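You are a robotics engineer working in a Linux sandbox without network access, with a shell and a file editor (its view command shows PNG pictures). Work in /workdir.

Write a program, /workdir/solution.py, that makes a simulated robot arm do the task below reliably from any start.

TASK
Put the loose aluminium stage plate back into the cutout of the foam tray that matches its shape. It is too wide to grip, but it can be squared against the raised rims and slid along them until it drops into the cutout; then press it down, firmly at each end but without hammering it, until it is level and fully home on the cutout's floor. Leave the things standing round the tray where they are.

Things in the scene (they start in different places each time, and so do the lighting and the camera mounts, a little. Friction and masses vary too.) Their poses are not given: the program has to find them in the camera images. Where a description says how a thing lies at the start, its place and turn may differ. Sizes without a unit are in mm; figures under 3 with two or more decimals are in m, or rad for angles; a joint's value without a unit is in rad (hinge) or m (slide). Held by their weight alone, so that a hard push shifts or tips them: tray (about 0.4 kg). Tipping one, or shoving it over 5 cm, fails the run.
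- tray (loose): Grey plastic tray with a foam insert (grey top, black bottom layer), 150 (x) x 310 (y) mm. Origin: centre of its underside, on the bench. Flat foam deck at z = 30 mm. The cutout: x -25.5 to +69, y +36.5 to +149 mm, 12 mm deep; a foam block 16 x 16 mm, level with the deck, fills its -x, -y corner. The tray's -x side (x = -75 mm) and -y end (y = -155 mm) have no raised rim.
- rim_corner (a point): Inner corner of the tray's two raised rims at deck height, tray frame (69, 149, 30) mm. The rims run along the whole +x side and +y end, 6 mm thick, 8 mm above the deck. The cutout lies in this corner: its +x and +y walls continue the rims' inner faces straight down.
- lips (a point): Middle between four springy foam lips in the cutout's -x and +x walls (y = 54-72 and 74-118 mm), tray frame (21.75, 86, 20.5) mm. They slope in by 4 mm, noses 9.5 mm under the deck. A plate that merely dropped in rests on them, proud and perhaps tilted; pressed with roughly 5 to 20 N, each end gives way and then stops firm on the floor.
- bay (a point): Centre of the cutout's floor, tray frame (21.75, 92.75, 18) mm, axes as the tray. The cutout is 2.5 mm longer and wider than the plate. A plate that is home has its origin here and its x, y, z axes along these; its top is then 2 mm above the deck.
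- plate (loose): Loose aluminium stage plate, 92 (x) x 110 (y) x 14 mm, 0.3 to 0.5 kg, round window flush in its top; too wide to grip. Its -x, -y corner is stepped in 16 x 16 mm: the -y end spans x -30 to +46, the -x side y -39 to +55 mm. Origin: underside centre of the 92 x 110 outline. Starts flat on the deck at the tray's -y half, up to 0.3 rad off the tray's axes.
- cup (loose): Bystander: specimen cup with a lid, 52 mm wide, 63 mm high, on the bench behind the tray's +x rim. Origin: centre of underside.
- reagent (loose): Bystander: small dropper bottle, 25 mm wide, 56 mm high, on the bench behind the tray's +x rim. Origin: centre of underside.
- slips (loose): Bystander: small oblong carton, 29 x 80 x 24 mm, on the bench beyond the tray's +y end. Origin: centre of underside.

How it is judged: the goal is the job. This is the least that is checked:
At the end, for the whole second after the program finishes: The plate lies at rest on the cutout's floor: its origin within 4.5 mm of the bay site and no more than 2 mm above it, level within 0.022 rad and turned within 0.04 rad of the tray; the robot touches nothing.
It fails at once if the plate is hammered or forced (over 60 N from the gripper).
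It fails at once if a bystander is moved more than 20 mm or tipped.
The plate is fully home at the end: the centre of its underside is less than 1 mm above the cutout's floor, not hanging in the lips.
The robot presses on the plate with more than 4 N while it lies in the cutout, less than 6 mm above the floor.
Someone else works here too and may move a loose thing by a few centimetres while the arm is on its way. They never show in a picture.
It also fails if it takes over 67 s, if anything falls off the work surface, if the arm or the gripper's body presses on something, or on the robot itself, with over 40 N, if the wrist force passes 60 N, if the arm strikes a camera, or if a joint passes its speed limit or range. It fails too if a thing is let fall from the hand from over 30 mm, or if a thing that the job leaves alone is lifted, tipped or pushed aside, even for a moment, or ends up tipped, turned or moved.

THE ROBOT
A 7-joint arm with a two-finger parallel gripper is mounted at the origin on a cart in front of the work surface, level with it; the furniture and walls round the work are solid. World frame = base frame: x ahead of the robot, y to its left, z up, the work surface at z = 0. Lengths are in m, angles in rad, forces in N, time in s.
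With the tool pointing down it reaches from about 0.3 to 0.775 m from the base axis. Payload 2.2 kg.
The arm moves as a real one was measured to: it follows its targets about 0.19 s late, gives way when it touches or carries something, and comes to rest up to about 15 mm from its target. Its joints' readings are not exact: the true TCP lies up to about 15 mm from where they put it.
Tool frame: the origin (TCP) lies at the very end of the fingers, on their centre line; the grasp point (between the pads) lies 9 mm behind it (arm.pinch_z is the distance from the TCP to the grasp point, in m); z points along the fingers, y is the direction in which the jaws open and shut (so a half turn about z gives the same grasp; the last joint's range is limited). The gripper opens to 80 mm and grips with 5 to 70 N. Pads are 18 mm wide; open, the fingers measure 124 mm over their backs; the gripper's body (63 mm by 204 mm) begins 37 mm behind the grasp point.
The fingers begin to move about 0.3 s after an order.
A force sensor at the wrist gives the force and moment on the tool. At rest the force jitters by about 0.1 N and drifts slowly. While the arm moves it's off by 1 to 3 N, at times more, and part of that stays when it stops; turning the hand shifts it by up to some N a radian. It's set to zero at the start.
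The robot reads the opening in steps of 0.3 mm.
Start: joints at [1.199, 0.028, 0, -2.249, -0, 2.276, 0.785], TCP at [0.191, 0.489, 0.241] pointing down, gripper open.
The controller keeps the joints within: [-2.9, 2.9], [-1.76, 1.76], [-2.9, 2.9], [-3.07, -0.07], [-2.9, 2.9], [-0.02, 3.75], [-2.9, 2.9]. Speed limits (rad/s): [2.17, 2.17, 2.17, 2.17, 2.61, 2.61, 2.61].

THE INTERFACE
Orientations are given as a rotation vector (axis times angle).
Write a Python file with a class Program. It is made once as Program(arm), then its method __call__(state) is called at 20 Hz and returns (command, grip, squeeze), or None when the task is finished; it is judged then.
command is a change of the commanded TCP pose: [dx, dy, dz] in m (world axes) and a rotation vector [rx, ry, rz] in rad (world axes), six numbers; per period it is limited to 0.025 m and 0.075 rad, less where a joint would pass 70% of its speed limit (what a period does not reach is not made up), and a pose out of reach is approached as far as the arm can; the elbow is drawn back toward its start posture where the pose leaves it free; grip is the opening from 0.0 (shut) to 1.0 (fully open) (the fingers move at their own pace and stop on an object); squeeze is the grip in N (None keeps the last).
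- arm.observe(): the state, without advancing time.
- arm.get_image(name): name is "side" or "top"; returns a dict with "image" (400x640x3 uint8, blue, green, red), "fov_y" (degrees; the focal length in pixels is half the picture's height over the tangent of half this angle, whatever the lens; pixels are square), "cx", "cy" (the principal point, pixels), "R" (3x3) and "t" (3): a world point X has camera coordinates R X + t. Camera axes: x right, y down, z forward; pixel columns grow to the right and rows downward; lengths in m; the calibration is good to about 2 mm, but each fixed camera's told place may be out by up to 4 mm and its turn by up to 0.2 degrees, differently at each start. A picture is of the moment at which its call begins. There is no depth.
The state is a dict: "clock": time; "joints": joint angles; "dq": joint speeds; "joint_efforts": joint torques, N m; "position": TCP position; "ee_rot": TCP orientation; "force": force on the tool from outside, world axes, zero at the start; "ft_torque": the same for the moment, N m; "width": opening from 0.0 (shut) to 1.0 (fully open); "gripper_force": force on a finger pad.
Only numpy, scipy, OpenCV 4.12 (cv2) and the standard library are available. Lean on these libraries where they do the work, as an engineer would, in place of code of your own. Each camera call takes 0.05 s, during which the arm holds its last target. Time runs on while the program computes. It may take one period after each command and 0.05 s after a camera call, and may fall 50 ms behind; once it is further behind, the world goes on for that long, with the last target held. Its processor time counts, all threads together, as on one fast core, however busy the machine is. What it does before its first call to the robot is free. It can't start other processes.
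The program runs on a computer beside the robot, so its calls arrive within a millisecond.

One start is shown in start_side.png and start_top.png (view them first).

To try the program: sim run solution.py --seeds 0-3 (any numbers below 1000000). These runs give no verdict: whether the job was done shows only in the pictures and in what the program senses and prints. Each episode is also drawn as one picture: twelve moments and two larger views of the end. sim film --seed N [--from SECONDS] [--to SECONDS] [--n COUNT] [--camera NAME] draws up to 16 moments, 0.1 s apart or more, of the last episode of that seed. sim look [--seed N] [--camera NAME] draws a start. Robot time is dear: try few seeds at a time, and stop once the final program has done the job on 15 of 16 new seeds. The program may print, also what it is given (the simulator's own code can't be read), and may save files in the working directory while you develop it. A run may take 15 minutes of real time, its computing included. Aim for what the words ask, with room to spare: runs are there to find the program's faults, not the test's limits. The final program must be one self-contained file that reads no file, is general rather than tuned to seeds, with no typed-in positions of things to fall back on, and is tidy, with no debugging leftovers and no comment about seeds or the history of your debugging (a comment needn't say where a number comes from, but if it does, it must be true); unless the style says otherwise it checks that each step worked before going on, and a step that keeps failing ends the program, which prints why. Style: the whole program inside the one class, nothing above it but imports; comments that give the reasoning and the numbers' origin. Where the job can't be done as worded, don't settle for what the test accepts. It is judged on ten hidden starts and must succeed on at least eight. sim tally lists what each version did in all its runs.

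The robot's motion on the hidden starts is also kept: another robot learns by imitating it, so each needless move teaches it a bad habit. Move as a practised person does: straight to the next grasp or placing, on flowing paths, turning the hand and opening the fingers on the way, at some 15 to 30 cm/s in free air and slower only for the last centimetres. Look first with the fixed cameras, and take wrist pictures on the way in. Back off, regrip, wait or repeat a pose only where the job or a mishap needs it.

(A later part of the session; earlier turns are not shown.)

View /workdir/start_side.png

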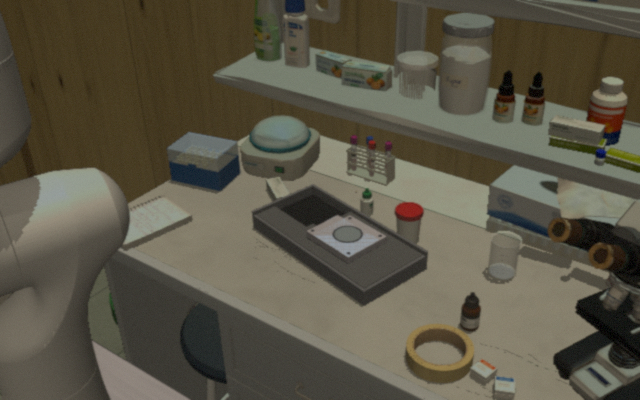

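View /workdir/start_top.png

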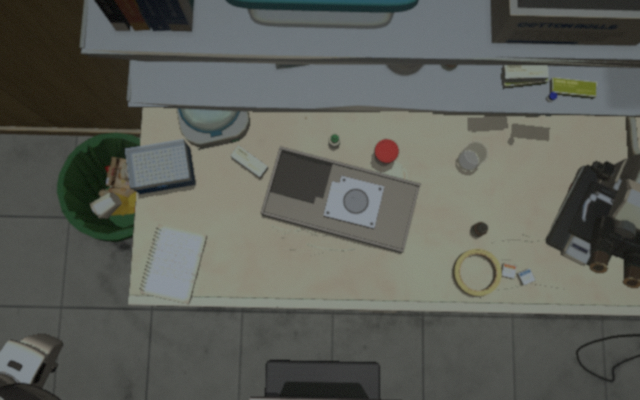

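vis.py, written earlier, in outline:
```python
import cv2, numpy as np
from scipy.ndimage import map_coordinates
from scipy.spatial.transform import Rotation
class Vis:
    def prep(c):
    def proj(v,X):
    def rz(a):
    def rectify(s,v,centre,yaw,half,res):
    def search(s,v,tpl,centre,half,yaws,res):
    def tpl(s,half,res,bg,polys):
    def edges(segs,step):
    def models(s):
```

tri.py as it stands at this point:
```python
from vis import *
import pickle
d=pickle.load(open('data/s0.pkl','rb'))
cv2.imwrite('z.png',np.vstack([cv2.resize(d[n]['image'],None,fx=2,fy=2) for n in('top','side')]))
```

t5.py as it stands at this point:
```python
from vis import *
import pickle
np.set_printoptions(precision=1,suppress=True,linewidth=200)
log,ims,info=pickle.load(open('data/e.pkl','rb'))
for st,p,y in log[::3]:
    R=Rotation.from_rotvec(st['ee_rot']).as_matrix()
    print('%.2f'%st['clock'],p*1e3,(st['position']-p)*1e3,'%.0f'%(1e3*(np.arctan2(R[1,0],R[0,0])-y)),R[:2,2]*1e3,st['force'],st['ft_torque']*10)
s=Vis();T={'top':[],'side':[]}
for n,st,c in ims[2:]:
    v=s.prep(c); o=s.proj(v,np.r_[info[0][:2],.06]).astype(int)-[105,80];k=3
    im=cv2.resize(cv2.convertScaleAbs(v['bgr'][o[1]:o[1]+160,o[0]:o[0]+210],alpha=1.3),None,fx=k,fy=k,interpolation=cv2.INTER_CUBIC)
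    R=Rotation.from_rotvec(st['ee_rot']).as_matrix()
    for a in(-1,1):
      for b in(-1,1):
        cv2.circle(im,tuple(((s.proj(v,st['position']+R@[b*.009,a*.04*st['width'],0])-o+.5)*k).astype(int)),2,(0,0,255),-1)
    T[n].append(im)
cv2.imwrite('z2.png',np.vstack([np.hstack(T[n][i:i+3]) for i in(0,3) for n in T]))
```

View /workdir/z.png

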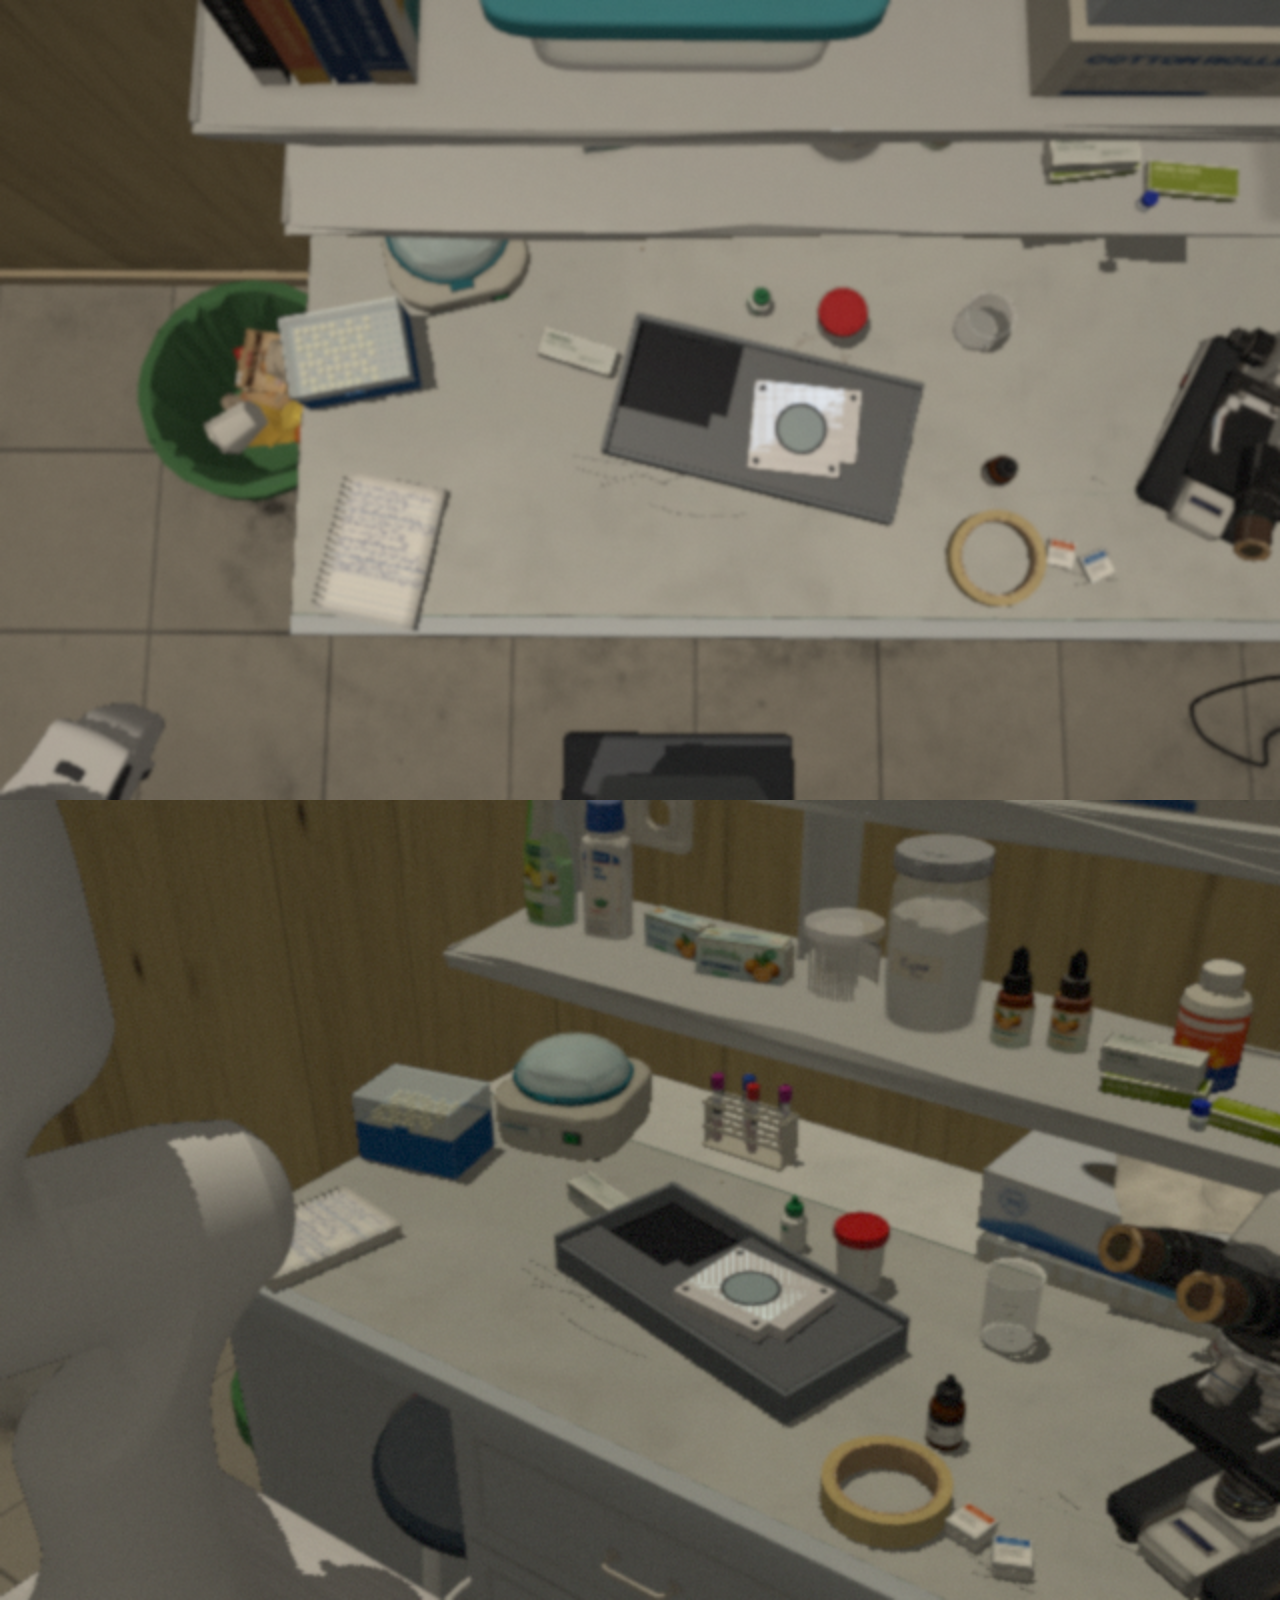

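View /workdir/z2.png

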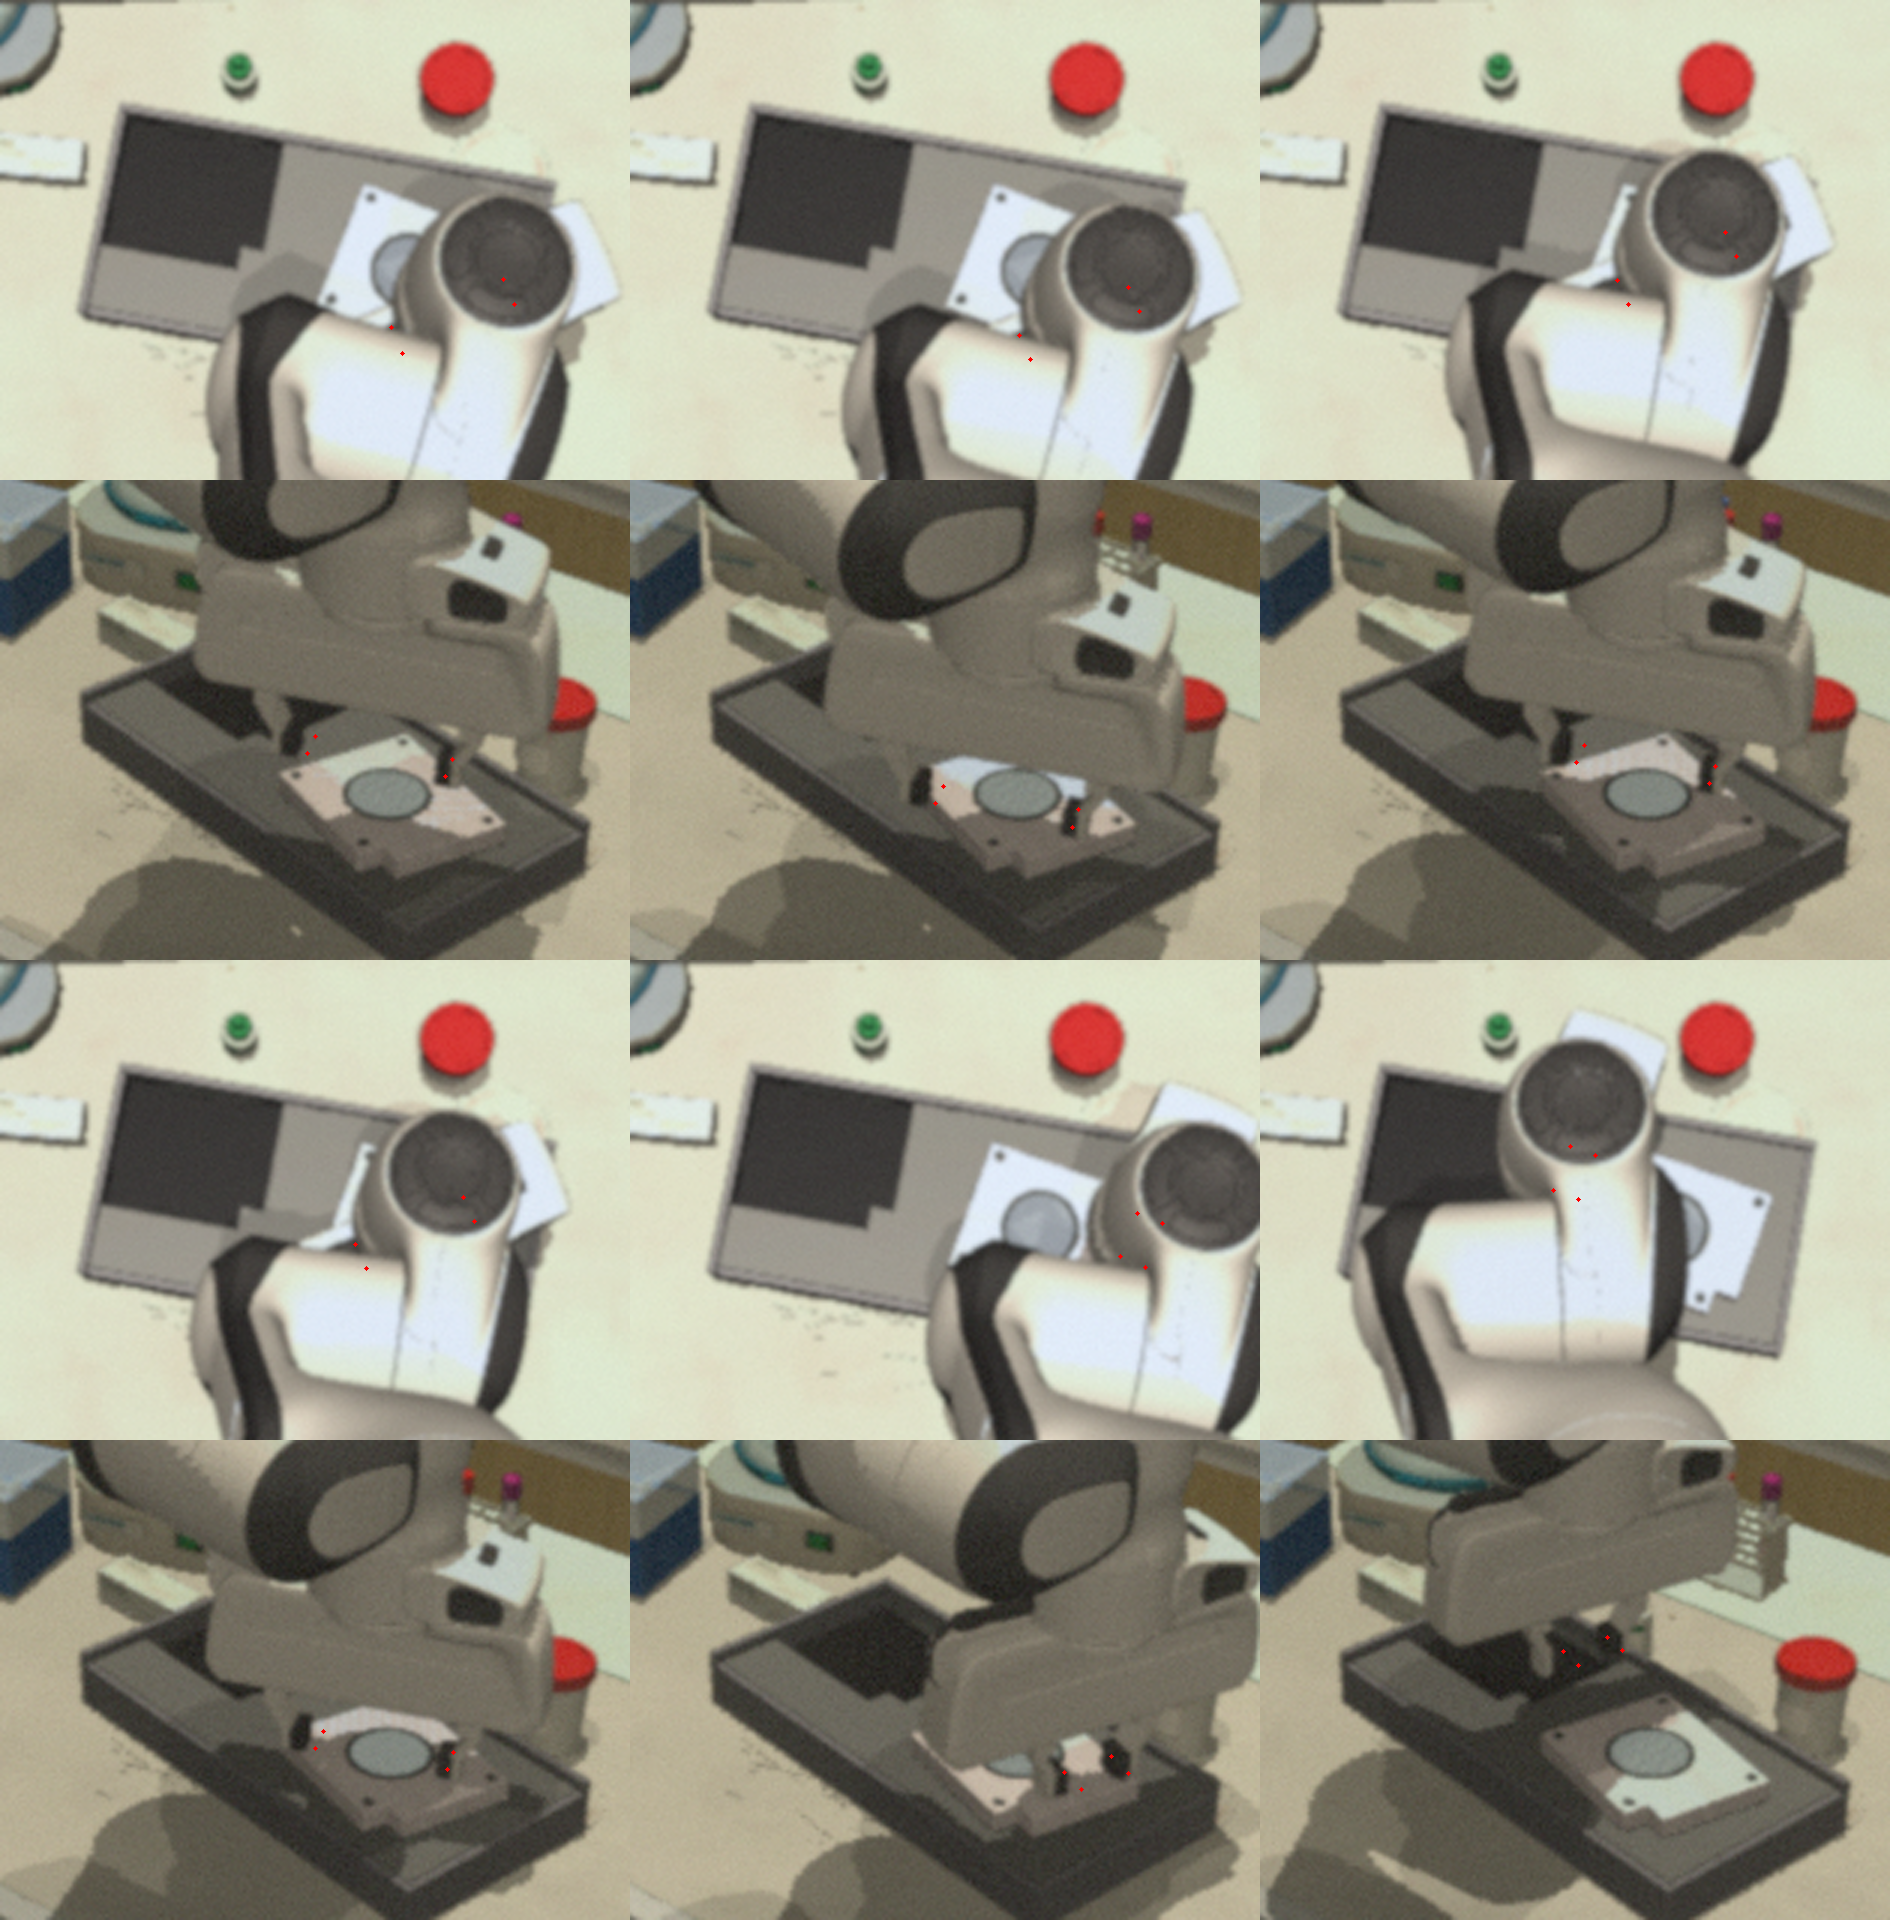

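```bash
cd /workdir; cat > tri.py <<'E'
from vis import *
import pickle
s=Vis();d=pickle.load(open('data/s0.pkl','rb'));a,b=s.prep(d['top']),s.prep(d['side'])
X=cv2.triangulatePoints(a['P'],b['P'],np.array([[143.],[111]]),np.array([[222.],[77]]));X=X[:3,0]/X[3];print(X,s.proj(a,X),s.proj(b,X))
E
python3 tri.py
cat > exp_body.py <<'E'
import pickle
class Program(Vis):
    def __init__(s,arm):
        s.arm=arm; s.g=s.run(); s.log=[]; s.ims=[]; s.grip=.8; s.I=np.zeros(6); s.N=None
    def __call__(s,st):
        s.st=st
        c=next(s.g,None)
        if c is None:
            pickle.dump((s.log,s.ims,s.info),open('/workdir/data/e%d.pkl'%round(s.info[1][0]*1e3),'wb')); return None
        s.log.append((st,s.p.copy(),s.yaw))
        return c,s.grip,None
    def snap(s):
        for n in('top','side'):
            st=s.arm.observe(); s.ims.append((n,st,s.arm.get_image(n)))
    def to(s,p,yaw,fb=1):
        R=Rotation.from_rotvec([0,0,yaw])*Rotation.from_rotvec([np.pi,0,0])
        v=np.r_[p-s.p,0,0,yaw-s.yaw]/.05
        e=np.r_[s.p-s.st['position'],(s.R*Rotation.from_rotvec(s.st['ee_rot']).inv()).as_rotvec()]
        if s.N is not None: e[2]=(s.st['force'][2]-s.f0[2]-s.N)*.0006; s.I[2]+=0
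        s.I+=fb*e*.05*4
        d=.17*v+s.I+fb*e*np.array([.8,.8,.8 if s.N is None else 0,.3,.3,.3])
        cp=p+d[:3]; cR=Rotation.from_rotvec(d[3:])*R
        c=np.r_[cp-s.cp,(cR*s.cR.inv()).as_rotvec()]; s.cp,s.cR=cp,cR; s.p,s.R,s.yaw=p.copy(),R,yaw
        return c
    def move(s,p,yaw,T,stop=None,fb=1):
        p0,y0=s.p.copy(),s.yaw; n=int(T*20)
        for i in range(1,n+1):
            u=i/n; u=u if stop else u**3*(10-15*u+6*u*u)
            yield s.to(p0+u*(p-p0),y0+u*(yaw-y0),fb)
            if stop and stop(): return
    def run(s):
        box=np.array([[-1,-1],[1,-1],[1,1],[-1,1]])
        th=np.linspace(0,2*np.pi,40,endpoint=False); circ=np.c_[np.cos(th),np.sin(th)]
        tt=s.tpl((.091,.171),.004,150,[(box*[.075,.155],80),(s.CUT,20),(circ*.05+[0,-.065],140)])
        tp=s.tpl((.054,.064),.002,70,[(s.PLATE,170),(circ*.025,110)])
        s.snap(); v=s.prep(s.ims[0][2])
        a=s.search(v,tt,np.array([.53,0,.03]),(.3,.4),np.arange(-.6,.61,.05),.004)[1]
        c=np.r_[a[:2],.044]+s.rz(a[2])@[0,-.06,0]
        b=s.search(v,tp,c,(.11,.14),a[2]+np.arange(-.6,.61,.03),.002)[1]
        s.info=a,b
        s.p=s.st['position'].copy(); s.R=Rotation.from_rotvec(s.st['ee_rot']); x=s.R.as_matrix()[:,0]; s.yaw=np.arctan2(x[1],x[0]); s.cp,s.cR=s.p,s.R
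        W=lambda q:np.r_[b[:2],0]+s.rz(b[2])@q
        y=b[2]
        yield from s.move(W([0,0,.065]),y,3.,fb=.3)
        yield from s.move(s.p,y,.4); s.f0=s.st['force'].copy()
        yield from s.move(W([.0,.0,.0]),y,4.,lambda:s.st['force'][2]-s.f0[2]>2.5)
        s.N=7
        yield from s.move(s.p,y,1.); s.snap()
        yield from s.move(s.p+s.rz(a[2])@[0,.02,0],y,1.5,lambda:False)
        yield from s.move(s.p+s.rz(a[2])@[.05,0,0],a[2],3.5,lambda:False); s.snap()
        s.N=None
        yield from s.move(s.p+[0,0,.05],s.yaw,1.5); s.snap()
E
cat vis.py exp_body.py > exp.py; rm data/e*; sim run exp.py --seeds 7-8
cat > t5.py <<'E'
from vis import *
import pickle,glob
np.set_printoptions(precision=1,suppress=True,linewidth=200)
s=Vis();rows=[]
for f in glob.glob('data/e*.pkl'):
  log,ims,info=pickle.load(open(f,'rb')); Q=s.rz(-info[0][2])
  for st,p,y in log[::4]:
    R=Rotation.from_rotvec(st['ee_rot']).as_matrix()
    print('%.2f'%st['clock'],Q@(st['position']-[*info[0][:2],0])*1e3,Q@(st['position']-p)*1e3,'%.0f'%(1e3*(np.arctan2(R[1,0],R[0,0])-y)),R[:2,2]*1e3,Q@st['force'],Q@st['ft_torque']*10)
  T=[]
  for n,st,c in ims[1::2]:
    v=s.prep(c); o=s.proj(v,np.r_[info[0][:2],.04]).astype(int)-[100,70];k=2.4
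    T.append(cv2.resize(cv2.convertScaleAbs(v['bgr'][o[1]:o[1]+140,o[0]:o[0]+200],alpha=1.5),None,fx=k,fy=k,interpolation=cv2.INTER_CUBIC))
  rows.append(np.hstack(T))
cv2.imwrite('z2.png',np.vstack(rows))
E
python3 t5.py
```

View /workdir/z2.png

```text
[0.71546342 0.39615767 0.18602886] [140.69783441 113.26371018] [224.26735598  76.73693672]
seed 7: ran (13.6 s)
  peaks (forces smoothed over 0.04 s; joint_speed as a share of its limit): {'wrist_N': 10.16, 'joint_speed': 0.28}
seed 8: ran (13.65 s)
  peaks (forces smoothed over 0.04 s; joint_speed as a share of its limit): {'wrist_N': 9.25, 'joint_speed': 0.31}
seed 7 drawn, picture: /workdir/pics/film_29_7.png
seed 8 drawn, picture: /workdir/pics/film_29_8.png
2 run
0.00 [-427.8  393.1  242. ] [-0.  0.  0.] 0 [0.6 1.6] [0. 0. 0.] [-0.   0.   0.1]
0.30 [-427.7  393.1  242. ] [-2.   2.2  0.9] 6 [0.7 1.6] [-0.2 -0.2  0.1] [-0.   0.1 -0. ]
0.50 [-423.2  390.9  240.7] [-6.4  9.5  3.5] 21 [-0.2 -1.2] [-0.9  0.5  0.7] [0.6 0.6 0.1]
0.70 [-406.4  376.8  231.6] [-8.3 15.4  2.3] 34 [ -6.4 -15.8] [-1.2  0.5  0. ] [0.9 0.5 0.1]
0.90 [-376.9  349.1  218.5] [-8.  18.8  1.7] 41 [ -9.1 -16.5] [-0.6  0.6 -0.2] [0.8 0.2 0.1]
1.10 [-338.6  307.5  203.5] [-8.5 18.7  3.2] 41 [-12.1  -9.9] [-0.1  0.8 -0.1] [ 0.6  0.1 -0. ]
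1.30 [-293.   255.2  185.4] [-9.2 15.8  4.7] 34 [-9.6 -3.5] [-0.2 -0.1  0.1] [ 0.4 -0.1  0. ]
1.50 [-244.8  196.9  166.5] [-11.8  11.7   7.5] 23 [-4.7  4.1] [0.1 0.6 0.3] [ 0.1  0.1 -0.1]
1.70 [-195.5  137.   149.6] [-14.2   6.9  12.6] 27 [6.1 7.3] [ 1.3 -0.5  0.6] [-0.1 -0.7 -0. ]
1.90 [-151.    81.3  128.1] [-18.6   3.5  12. ] 25 [ 7.4 12.2] [ 0.8 -0.3 -0.8] [-0.7  0.2 -0. ]
2.10 [-105.9   34.8  108.6] [-16.4   2.8  10.7] 18 [4.8 9.8] [-0.  -0.7 -0.3] [-0.3  0.   0. ]
2.30 [-64.5  -5.4  91. ] [-9.2 -1.   7.7] 10 [ 4.4 -0.5] [ 0.5 -0.7 -0.4] [-0.5 -0.4 -0.1]
2.50 [-35.3 -33.4  75.1] [-3.9 -3.4  2. ] 2 [ 4.6 -8.8] [ 1.3 -0.5 -0.3] [-0.4 -0.4 -0.1]
2.70 [-17.5 -48.6  64.9] [ 0.3 -4.1 -2.5] 2 [  6.  -11.7] [ 0.8 -0.6  0.5] [-0.2 -0.3 -0.1]
2.90 [ -9.7 -53.3  61. ] [ 3.  -3.5 -4.2] 4 [ 8.3 -7.7] [ 0.1 -0.7 -0.3] [-0.2 -0.1 -0. ]
3.10 [ -9.3 -50.5  60.2] [ 3.  -0.1 -4.8] 6 [8.3 0.7] [ 0.  -0.8 -0.4] [-0.2  0.2  0. ]
3.30 [-10.  -47.2  59.8] [ 2.3  3.1 -5.2] 7 [7. 4.] [ 0.  -0.3 -0.1] [ 0.2  0.3 -0. ]
3.50 [ -9.3 -49.7  63.1] [ 3.   0.6 -1.1] 2 [5.5 0.2] [ 0.  -0.6  0. ] [-0.1  0.1  0. ]
3.70 [ -9.8 -50.9  64.5] [ 2.4 -0.5  3.6] -2 [1.9 2.3] [ 0.  -0.9  0. ] [-0.3 -0.1 -0. ]
3.90 [-15.1 -48.7  60.6] [-2.8  1.6  2.9] -1 [-9.1  6.4] [-0.4 -0.4  0.2] [ 0.1  0.3 -0. ]
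4.10 [-16.6 -50.2  57.8] [-4.3  0.1  3.3] 0 [-15.3   5.5] [-0.2 -0.5  0. ] [-0. -0. -0.]
4.30 [-15.2 -52.2  53.9] [-2.9 -1.8  2.7] -1 [-8.5  1.7] [-0.3 -0.9  0.3] [-0.4 -0.1 -0. ]
4.50 [-13.8 -49.5  48.7] [-1.5  0.8 -0.1] 0 [-1.8 -0.9] [-1.9 -2.1  5.2] [-7.7  3.2 -1. ]
4.70 [-12.4 -49.4  48.7] [-0.1  0.9 -0. ] 0 [ 1.2 -0.8] [-0.9  0.4  2.8] [ 0.6  1.8 -0.3]
4.90 [-11.9 -49.7  48.7] [ 0.4  0.6 -0.1] 0 [1.3 0.5] [-1.1  0.4  4.5] [ 0.2  2.4 -0.4]
5.10 [-11.6 -49.8  48.6] [ 0.7  0.5 -0.1] -0 [1.5 0.2] [-1.8  0.8  6.2] [-0.3  3.  -0.5]
5.30 [-11.4 -49.9  48.5] [ 0.9  0.4 -0.2] -0 [ 1.6 -0.5] [-1.9  0.5  7.5] [-0.9  3.7 -0.6]
5.50 [-11.2 -50.   48.5] [ 1.  -0.3 -0.3] -0 [ 1.4 -0.8] [-2.1  0.5  7.9] [-0.7  3.7 -0.6]
5.80 [-11.3 -49.9  48.5] [ 1.  -2.9 -0.3] -0 [ 1.1 -1.4] [-0.7 -1.4  6. ] [-4.5  1.  -0.2]
6.00 [-11.4 -48.4  48.4] [ 0.9 -4.1 -0.3] -1 [ 1.1 -3.2] [ 0.1 -2.5  5.4] [-6.1 -0.4 -0.1]
6.20 [-11.8 -42.8  48.5] [ 0.5 -1.1 -0.3] -0 [ 1.9 -1.3] [ 0.1 -1.9  5.7] [-6.  -0.4 -0. ]
6.40 [-12.  -39.4  48.5] [ 0.2 -0.3 -0.3] 1 [ 2.1 -0.2] [-0.  -2.2  6. ] [-6.1 -0.4 -0. ]
6.60 [-12.  -38.9  48.5] [ 0.3 -2.6 -0.3] -1 [ 2.1 -0.5] [ 0.2 -2.8  6. ] [-6.5 -0.6 -0.1]
6.80 [-12.4 -34.6  48.5] [-0.1 -0.9 -0.2] -0 [2.2 0.5] [ 0.  -2.5  5.4] [-5.9 -0.7 -0.1]
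7.00 [-12.9 -30.6  48.6] [-0.6  0.4 -0.2] 1 [2.4 1.3] [ 0.1 -2.2  4.8] [-5.3 -0.7 -0.1]
7.20 [-12.7 -29.9  48.5] [-2.6  0.4 -0.3] 8 [ 2.4 -0.4] [-0.7 -2.2  5.5] [-5.8  0.9 -0.3]
7.40 [ -9.6 -29.1  48.5] [-2.3  1.3 -0.2] 3 [6.1 0. ] [-2.  -0.9  6.1] [-3.6  3.8 -0.7]
7.60 [ -4.4 -28.6  48.6] [ 0.   1.7 -0.2] 2 [11.1  0.8] [-2.  -0.   7.4] [-2.7  4.  -0.6]
7.80 [ -2.3 -28.8  48.6] [-0.7  1.5 -0.1] 3 [5.1 1.7] [-1.9  0.3  7.3] [-1.3  4.  -0.6]
8.00 [  0.2 -29.3  48.6] [-1.1  1.  -0.1] 4 [0.3 1.1] [-2.1 -0.   6.9] [-1.2  3.9 -0.5]
8.20 [  3.8 -30.   48.6] [-0.3  0.4 -0.1] 3 [-0.   0.1] [-2.   0.1  6.7] [-1.3  4.  -0.6]
8.40 [  6.4 -30.3  48.6] [-0.6  0.1 -0.1] 3 [-0.1 -0.4] [-2.1 -0.2  7. ] [-1.8  4.3 -0.6]
8.60 [  8.8 -30.5  48.7] [-1.1 -0.1 -0.1] 3 [-0.6 -0.4] [-2.1 -0.4  7.3] [-2.1  4.2 -0.7]
8.80 [ 11.9 -30.6  48.7] [-0.8 -0.2 -0.1] 3 [-0.5 -0.3] [-2.2 -0.3  6.8] [-2.2  4.3 -0.7]
9.00 [ 15.  -30.6  48.7] [-0.6 -0.3 -0. ] 3 [-0.3 -0.3] [-2.1 -0.   7.1] [-2.4  4.4 -0.6]
9.20 [ 17.6 -30.5  48.7] [-0.9 -0.2 -0. ] 3 [-0.3 -0.2] [-2.2 -0.2  7. ] [-2.6  4.6 -0.6]
9.40 [ 20.2 -30.5  48.8] [-1.1 -0.1  0. ] 2 [-1.4 -0.1] [-4.1 -0.4  8.4] [-2.9  8.4 -1.3]
9.60 [ 21.4 -30.5  48.8] [-2.8 -0.1  0.1] 1 [-5.   0.4] [-4.  -0.   7.5] [-2.7  7.8 -1.2]
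9.80 [ 25.6 -30.3  48.9] [-1.4  0.   0.1] 2 [-1.9  0.1] [-3.6 -0.6  7.1] [-2.6  7.4 -1.2]
10.00 [ 29.4 -30.2  48.9] [-0.4  0.1  0.1] 3 [ 0.2 -0. ] [-3.4 -0.1  7.4] [-2.4  7.3 -1.2]
10.20 [ 31.5 -30.2  48.9] [-1.2  0.1  0.2] 3 [-0.3  0. ] [-3.7 -0.4  6.7] [-2.4  7.4 -1.3]
10.40 [ 34.4 -30.2  48.9] [-1.2  0.1  0.2] 3 [-0.6  0.1] [-3.6 -0.8  7.2] [-2.2  7.2 -1.1]
10.60 [ 37.9 -30.3  49. ] [0.2 0.1 0.2] 0 [-0.1  0. ] [-3.5 -0.3  7.1] [-2.1  7.6 -1.3]
10.90 [ 40.3 -30.3  48.9] [ 2.5  0.1 -1.6] -6 [-0.2 -1.1] [-4.  -0.5  8.6] [-3.6  8.9 -1.5]
11.10 [ 40.1 -30.3  48.9] [ 2.4  0.1 -8. ] -2 [-1.1 -2.1] [-2.7 -0.5  5.4] [-2.5  5.8 -1. ]
11.30 [ 40.3 -30.2  51.2] [  2.6   0.2 -16.4] -1 [-1.3 -0.9] [-0.4 -0.7 -0.9] [-0.   0.1 -0. ]
11.50 [ 42.  -29.7  71.4] [ 4.3  0.7 -8.5] 1 [-3.   1.1] [ 0.1 -0.4 -0.5] [-0.  -0.2 -0. ]
11.70 [ 42.4 -29.6  96.1] [4.7 0.7 5.5] 3 [4.8 3. ] [ 0.2 -0.4  1.4] [-0.1 -0.4 -0. ]
11.90 [ 34.4 -31.2  96.4] [-3.3 -0.9 -0.6] 4 [-3.8  1.8] [-0.5  0.1 -0.5] [-0.2  0.1 -0. ]
12.10 [ 33.5 -31.   95.8] [-4.2 -0.6 -3. ] 5 [-5.6  0.8] [-0.1 -0.7 -0.4] [-0.2  0.1 -0. ]
0.00 [-387.8  457.2  242. ] [-0.  0.  0.] 0 [0.7 1.6] [0. 0. 0.] [-0.  0. -0.]
0.30 [-387.7  457.1  242. ] [-1.8  2.6  0.9] 7 [0.7 1.6] [-0.1  0.2 -0.1] [ 0.  0. -0.]
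0.50 [-383.3  454.5  240.3] [-5.5 11.3  3. ] 27 [-0.6 -2.2] [-0.3  0.7  0.1] [0.7 0.4 0.1]
0.70 [-367.5  437.8  230.8] [-6.6 18.1  1.4] 46 [ -7.3 -17.4] [-0.2  1.   0.3] [0.9 0.3 0. ]
0.90 [-340.8  405.   218.2] [-6.3 22.2  1.4] 52 [-11.2 -17.5] [ 0.1  1.5 -0.3] [1.  0.1 0. ]
1.10 [-306.   356.   203.4] [-6.5 22.2  3. ] 52 [-14.7 -11.2] [-0.5  1.5  0. ] [ 0.7  0.1 -0.1]
1.30 [-263.9  293.9  185. ] [-6.3 18.6  4.3] 51 [-11.8  -5.9] [0.5 1.6 0.1] [ 0.4 -0.1 -0. ]
1.50 [-219.5  224.9  164.4] [-7.8 13.8  5.4] 46 [-7.4  1.5] [-0.4 -0.2 -0. ] [ 0.  -0.3 -0.1]
1.70 [-177.7  156.4  147.4] [-12.7  10.5  10.4] 25 [ 1.4 14.3] [-1.   1.1 -0.3] [-0.3  0.1 -0.4]
1.90 [-138.1   91.6  129.1] [-17.3   7.5  13. ] 22 [12.2 19.1] [-0.3  0.5 -0.3] [-0.6  0.2 -0.1]
2.10 [-99.8  35.8 110.1] [-17.8   5.9  12.2] 15 [11.5 21.6] [-0.7  1.7 -1.4] [-0.4  0.2 -0.2]
2.30 [-61.8 -11.9  92.9] [-10.7   1.4   9.6] 7 [8.5 8.5] [0.3 0.6 0.4] [-0.6 -0.3 -0.2]
2.50 [-34.3 -46.5  76.7] [-4.8 -3.   3.6] -0 [ 4.6 -5.6] [ 0.2  0.8 -0.6] [-0.4 -0.3 -0.3]
2.70 [-18.2 -65.6  65.2] [-1.  -4.9 -2.1] -3 [  1.7 -12.7] [-0.   1.  -0.3] [-0.1 -0.2 -0.2]
2.90 [-10.8 -72.   60.9] [ 1.8 -5.  -4.3] -0 [  2.7 -11.4] [-0.7  1.  -0.4] [-0.1 -0.2 -0.2]
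3.10 [-10.  -69.3  59.9] [ 2.2 -1.6 -5.1] 3 [ 3.5 -3.6] [-0.5  1.  -0.1] [ 0.1  0.2 -0.2]
3.30 [-10.1 -65.5  59.6] [ 2.1  2.1 -5.4] 7 [2.9 0.2] [-0.5  1.7 -0.3] [ 0.5  0.2 -0.2]
3.50 [ -8.  -67.5  63.6] [ 4.2  0.1 -0.6] 3 [ 8.7 -3.2] [-0.6  1.1 -0.1] [ 0.1 -0.1 -0.2]
3.70 [-10.2 -68.9  63.8] [ 2.  -1.3  2.9] -2 [5.6 0.9] [0.1 1.  0. ] [-0.2 -0.2 -0.3]
3.90 [-15.4 -65.7  60. ] [-3.1  2.   2.3] -0 [-4.7  7.7] [-0.6  1.5 -0.2] [ 0.2  0.3 -0.1]
4.10 [-16.2 -66.4  58.5] [-4.   1.2  4.1] 0 [-8.6  8.1] [-0.6  1.6 -0.1] [ 0.1 -0.  -0.2]
4.30 [-15.6 -68.9  54.4] [-3.4 -1.2  3.2] -1 [-10.    5.5] [-0.5  1.2  0.1] [-0.1  0.  -0.2]
4.50 [-12.9 -67.   48.6] [-0.6  0.6  0.6] -0 [-3.7 -0.3] [-0.1  1.1 -0.1] [ 0.1 -0.2 -0.1]
4.70 [-11.5 -66.9  48.1] [0.8 0.7 0.1] -1 [ 0.9 -1.8] [-2.2  2.3  5.3] [-0.3  3.5 -0.7]
4.90 [-11.1 -67.1  48.1] [1.1 0.5 0.1] -0 [ 1.  -0.8] [-2.3  2.7  6.7] [-0.2  4.2 -0.7]
5.10 [-11.1 -67.2  48.1] [1.2 0.5 0.1] 0 [ 0.7 -0.1] [-2.3  2.5  6.9] [-0.   4.  -0.8]
5.30 [-11.1 -67.2  48.1] [1.2 0.4 0.1] 0 [0.3 0. ] [-2.1  2.6  6.8] [ 0.4  3.8 -0.7]
5.50 [-11.  -67.2  48. ] [1.2 0.4 0.1] 0 [ 0.1 -0. ] [-2.   2.8  6.6] [ 0.6  3.7 -0.7]
5.80 [-10.9 -67.2  48. ] [ 1.3 -2.3  0.1] -0 [ 0.3 -0.3] [-1.9  1.7  6. ] [-2.6  3.2 -0.6]
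6.00 [-10.9 -66.7  47.9] [ 1.4 -4.4  0. ] -1 [ 0.4 -2.9] [-0.8 -0.7  4.6] [-5.9  0.9 -0.1]
6.20 [-10.4 -62.2  47.9] [ 1.9 -2.5 -0.1] -1 [ 3.  -2.9] [-0.8 -0.6  6.5] [-7.2  0.9 -0.2]
6.40 [-10.  -57.7  47.9] [ 2.2 -0.7 -0.1] 0 [ 4.4 -1.9] [-0.5 -0.8  7.3] [-7.8  0.6 -0.2]
6.60 [-10.3 -56.6  47.9] [ 1.9 -2.3 -0.1] 0 [ 4.  -1.5] [-0.1 -1.4  7.3] [-8.1 -0.6 -0. ]
6.80 [-11.2 -53.2  47.9] [ 1.1 -1.5 -0.1] -0 [ 3.1 -0.8] [-0.2 -1.2  7.2] [-8.1 -0.4 -0.2]
7.00 [-11.9 -48.9  47.9] [ 0.3  0.1 -0. ] -0 [2.4 0.2] [-0.2 -0.7  7.3] [-7.7 -0.1 -0.2]
7.20 [-12.  -47.3  47.9] [-1.2  0.3 -0.1] -1 [ 1.9 -0.7] [-0.5 -1.   7.1] [-8.1 -0.  -0.3]
7.40 [-12.  -46.9  47.9] [-4.1  0.8 -0.1] -1 [ 1.9 -0.4] [-2.1 -0.1  7.7] [-6.   3.6 -1. ]
7.60 [-11.3 -46.6  48.1] [-6.2  1.   0.2] -1 [3.1 0.9] [-1.8  0.4  3.1] [-3.   2.8 -0.6]
7.80 [ -6.3 -46.   48.1] [-4.1  1.6  0.2] 1 [6.  0.7] [-2.   1.1  4.3] [-2.1  3.5 -0.6]
8.00 [ -0.1 -46.4  48.1] [-0.8  1.3  0.2] 1 [3.8 0.5] [-2.3  1.5  5.5] [-1.7  3.9 -0.7]
8.20 [  2.6 -46.8  48.1] [-0.9  0.8  0.2] -0 [1.9 0.2] [-2.4  1.3  6.3] [-1.6  4.4 -0.7]
8.40 [  4.6 -47.1  48.1] [-1.7  0.5  0.2] -0 [0.2 0. ] [-2.3  1.5  5.7] [-1.8  4.4 -0.7]
8.60 [  8.4 -47.6  48.1] [-0.8  0.1  0.2] -1 [ 0.1 -0.2] [-2.7  1.4  6.8] [-2.   4.6 -0.8]
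8.80 [ 11.7 -47.8  48.2] [-0.4 -0.1  0.2] -1 [ 0.5 -0.4] [-2.6  1.6  6.6] [-2.4  4.7 -0.8]
9.00 [ 13.9 -47.8  48.2] [-1.  -0.2  0.2] -1 [ 0.1 -0.4] [-2.6  1.3  6.7] [-2.7  4.9 -0.8]
9.20 [ 16.9 -47.8  48.2] [-0.9 -0.1  0.3] -1 [-0.2 -0.2] [-2.8  1.3  6.6] [-2.7  4.9 -0.8]
9.40 [ 20.1 -47.7  48.2] [-0.5 -0.1  0.3] -0 [ 0.1 -0.1] [-2.5  1.4  6.9] [-2.8  5.  -0.9]
9.60 [ 21.5 -47.7  48.3] [-2.  -0.1  0.3] -2 [-3.3  0.5] [-4.4  1.5  7.4] [-3.1  8.5 -1.4]
9.80 [ 23.6 -47.7  48.3] [-2.8 -0.   0.4] -2 [-3.8  0.6] [-4.   1.3  7.1] [-2.7  8.  -1.5]
10.00 [ 28.7 -47.5  48.3] [-0.5  0.1  0.4] -2 [-0.4 -0.2] [-3.8  1.3  7. ] [-2.8  7.5 -1.3]
10.20 [ 31.6 -47.5  48.4] [-0.5  0.2  0.4] -2 [ 0.4 -0.4] [-4.   1.2  7.4] [-2.6  7.8 -1.3]
10.40 [ 33.4 -47.5  48.4] [-1.5  0.2  0.5] -2 [-0.6 -0.1] [-4.2  1.6  6.7] [-2.4  7.8 -1.3]
10.60 [ 36.9 -47.4  48.4] [-0.9  0.3  0.5] -2 [-0.5 -0.1] [-3.8  1.7  7.1] [-2.2  7.7 -1.5]
10.90 [ 40.7 -47.3  48.4] [ 3.   0.3 -0.5] -1 [ 0.5 -0.2] [-3.8  1.7  7.9] [-2.3  7.9 -1.4]
11.10 [ 40.7 -47.3  48.4] [ 2.9  0.3 -5.6] -0 [ 0.4 -0.2] [-3.7  1.7  7.9] [-2.   7.4 -1.3]
11.30 [ 40.4 -47.4  49.2] [  2.6   0.2 -14.7] 0 [-1.8  0.3] [-0.4  1.5 -0.5] [ 0.1  0.1 -0.1]
11.50 [ 41.  -47.8  63.5] [  3.2  -0.2 -12.5] 1 [-7.1  2. ] [-0.1  1.3 -1. ] [ 0.1  0.  -0.1]
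11.70 [ 43.4 -47.3  90.7] [5.6 0.3 3.3] 2 [2.2 2.6] [-0.1  1.1  1.2] [ 0.1 -0.4 -0.2]
11.90 [ 35.9 -47.5  97.2] [-1.9  0.1  2.2] 4 [1.5 2.1] [-1.   1.2  0.6] [ 0.1  0.4 -0.2]
12.10 [ 32.7 -47.8  95.2] [-5.1 -0.1 -2.6] 5 [-4.7  1.8] [-0.8  1.2 -0.1] [ 0.   0.1 -0.1]
```

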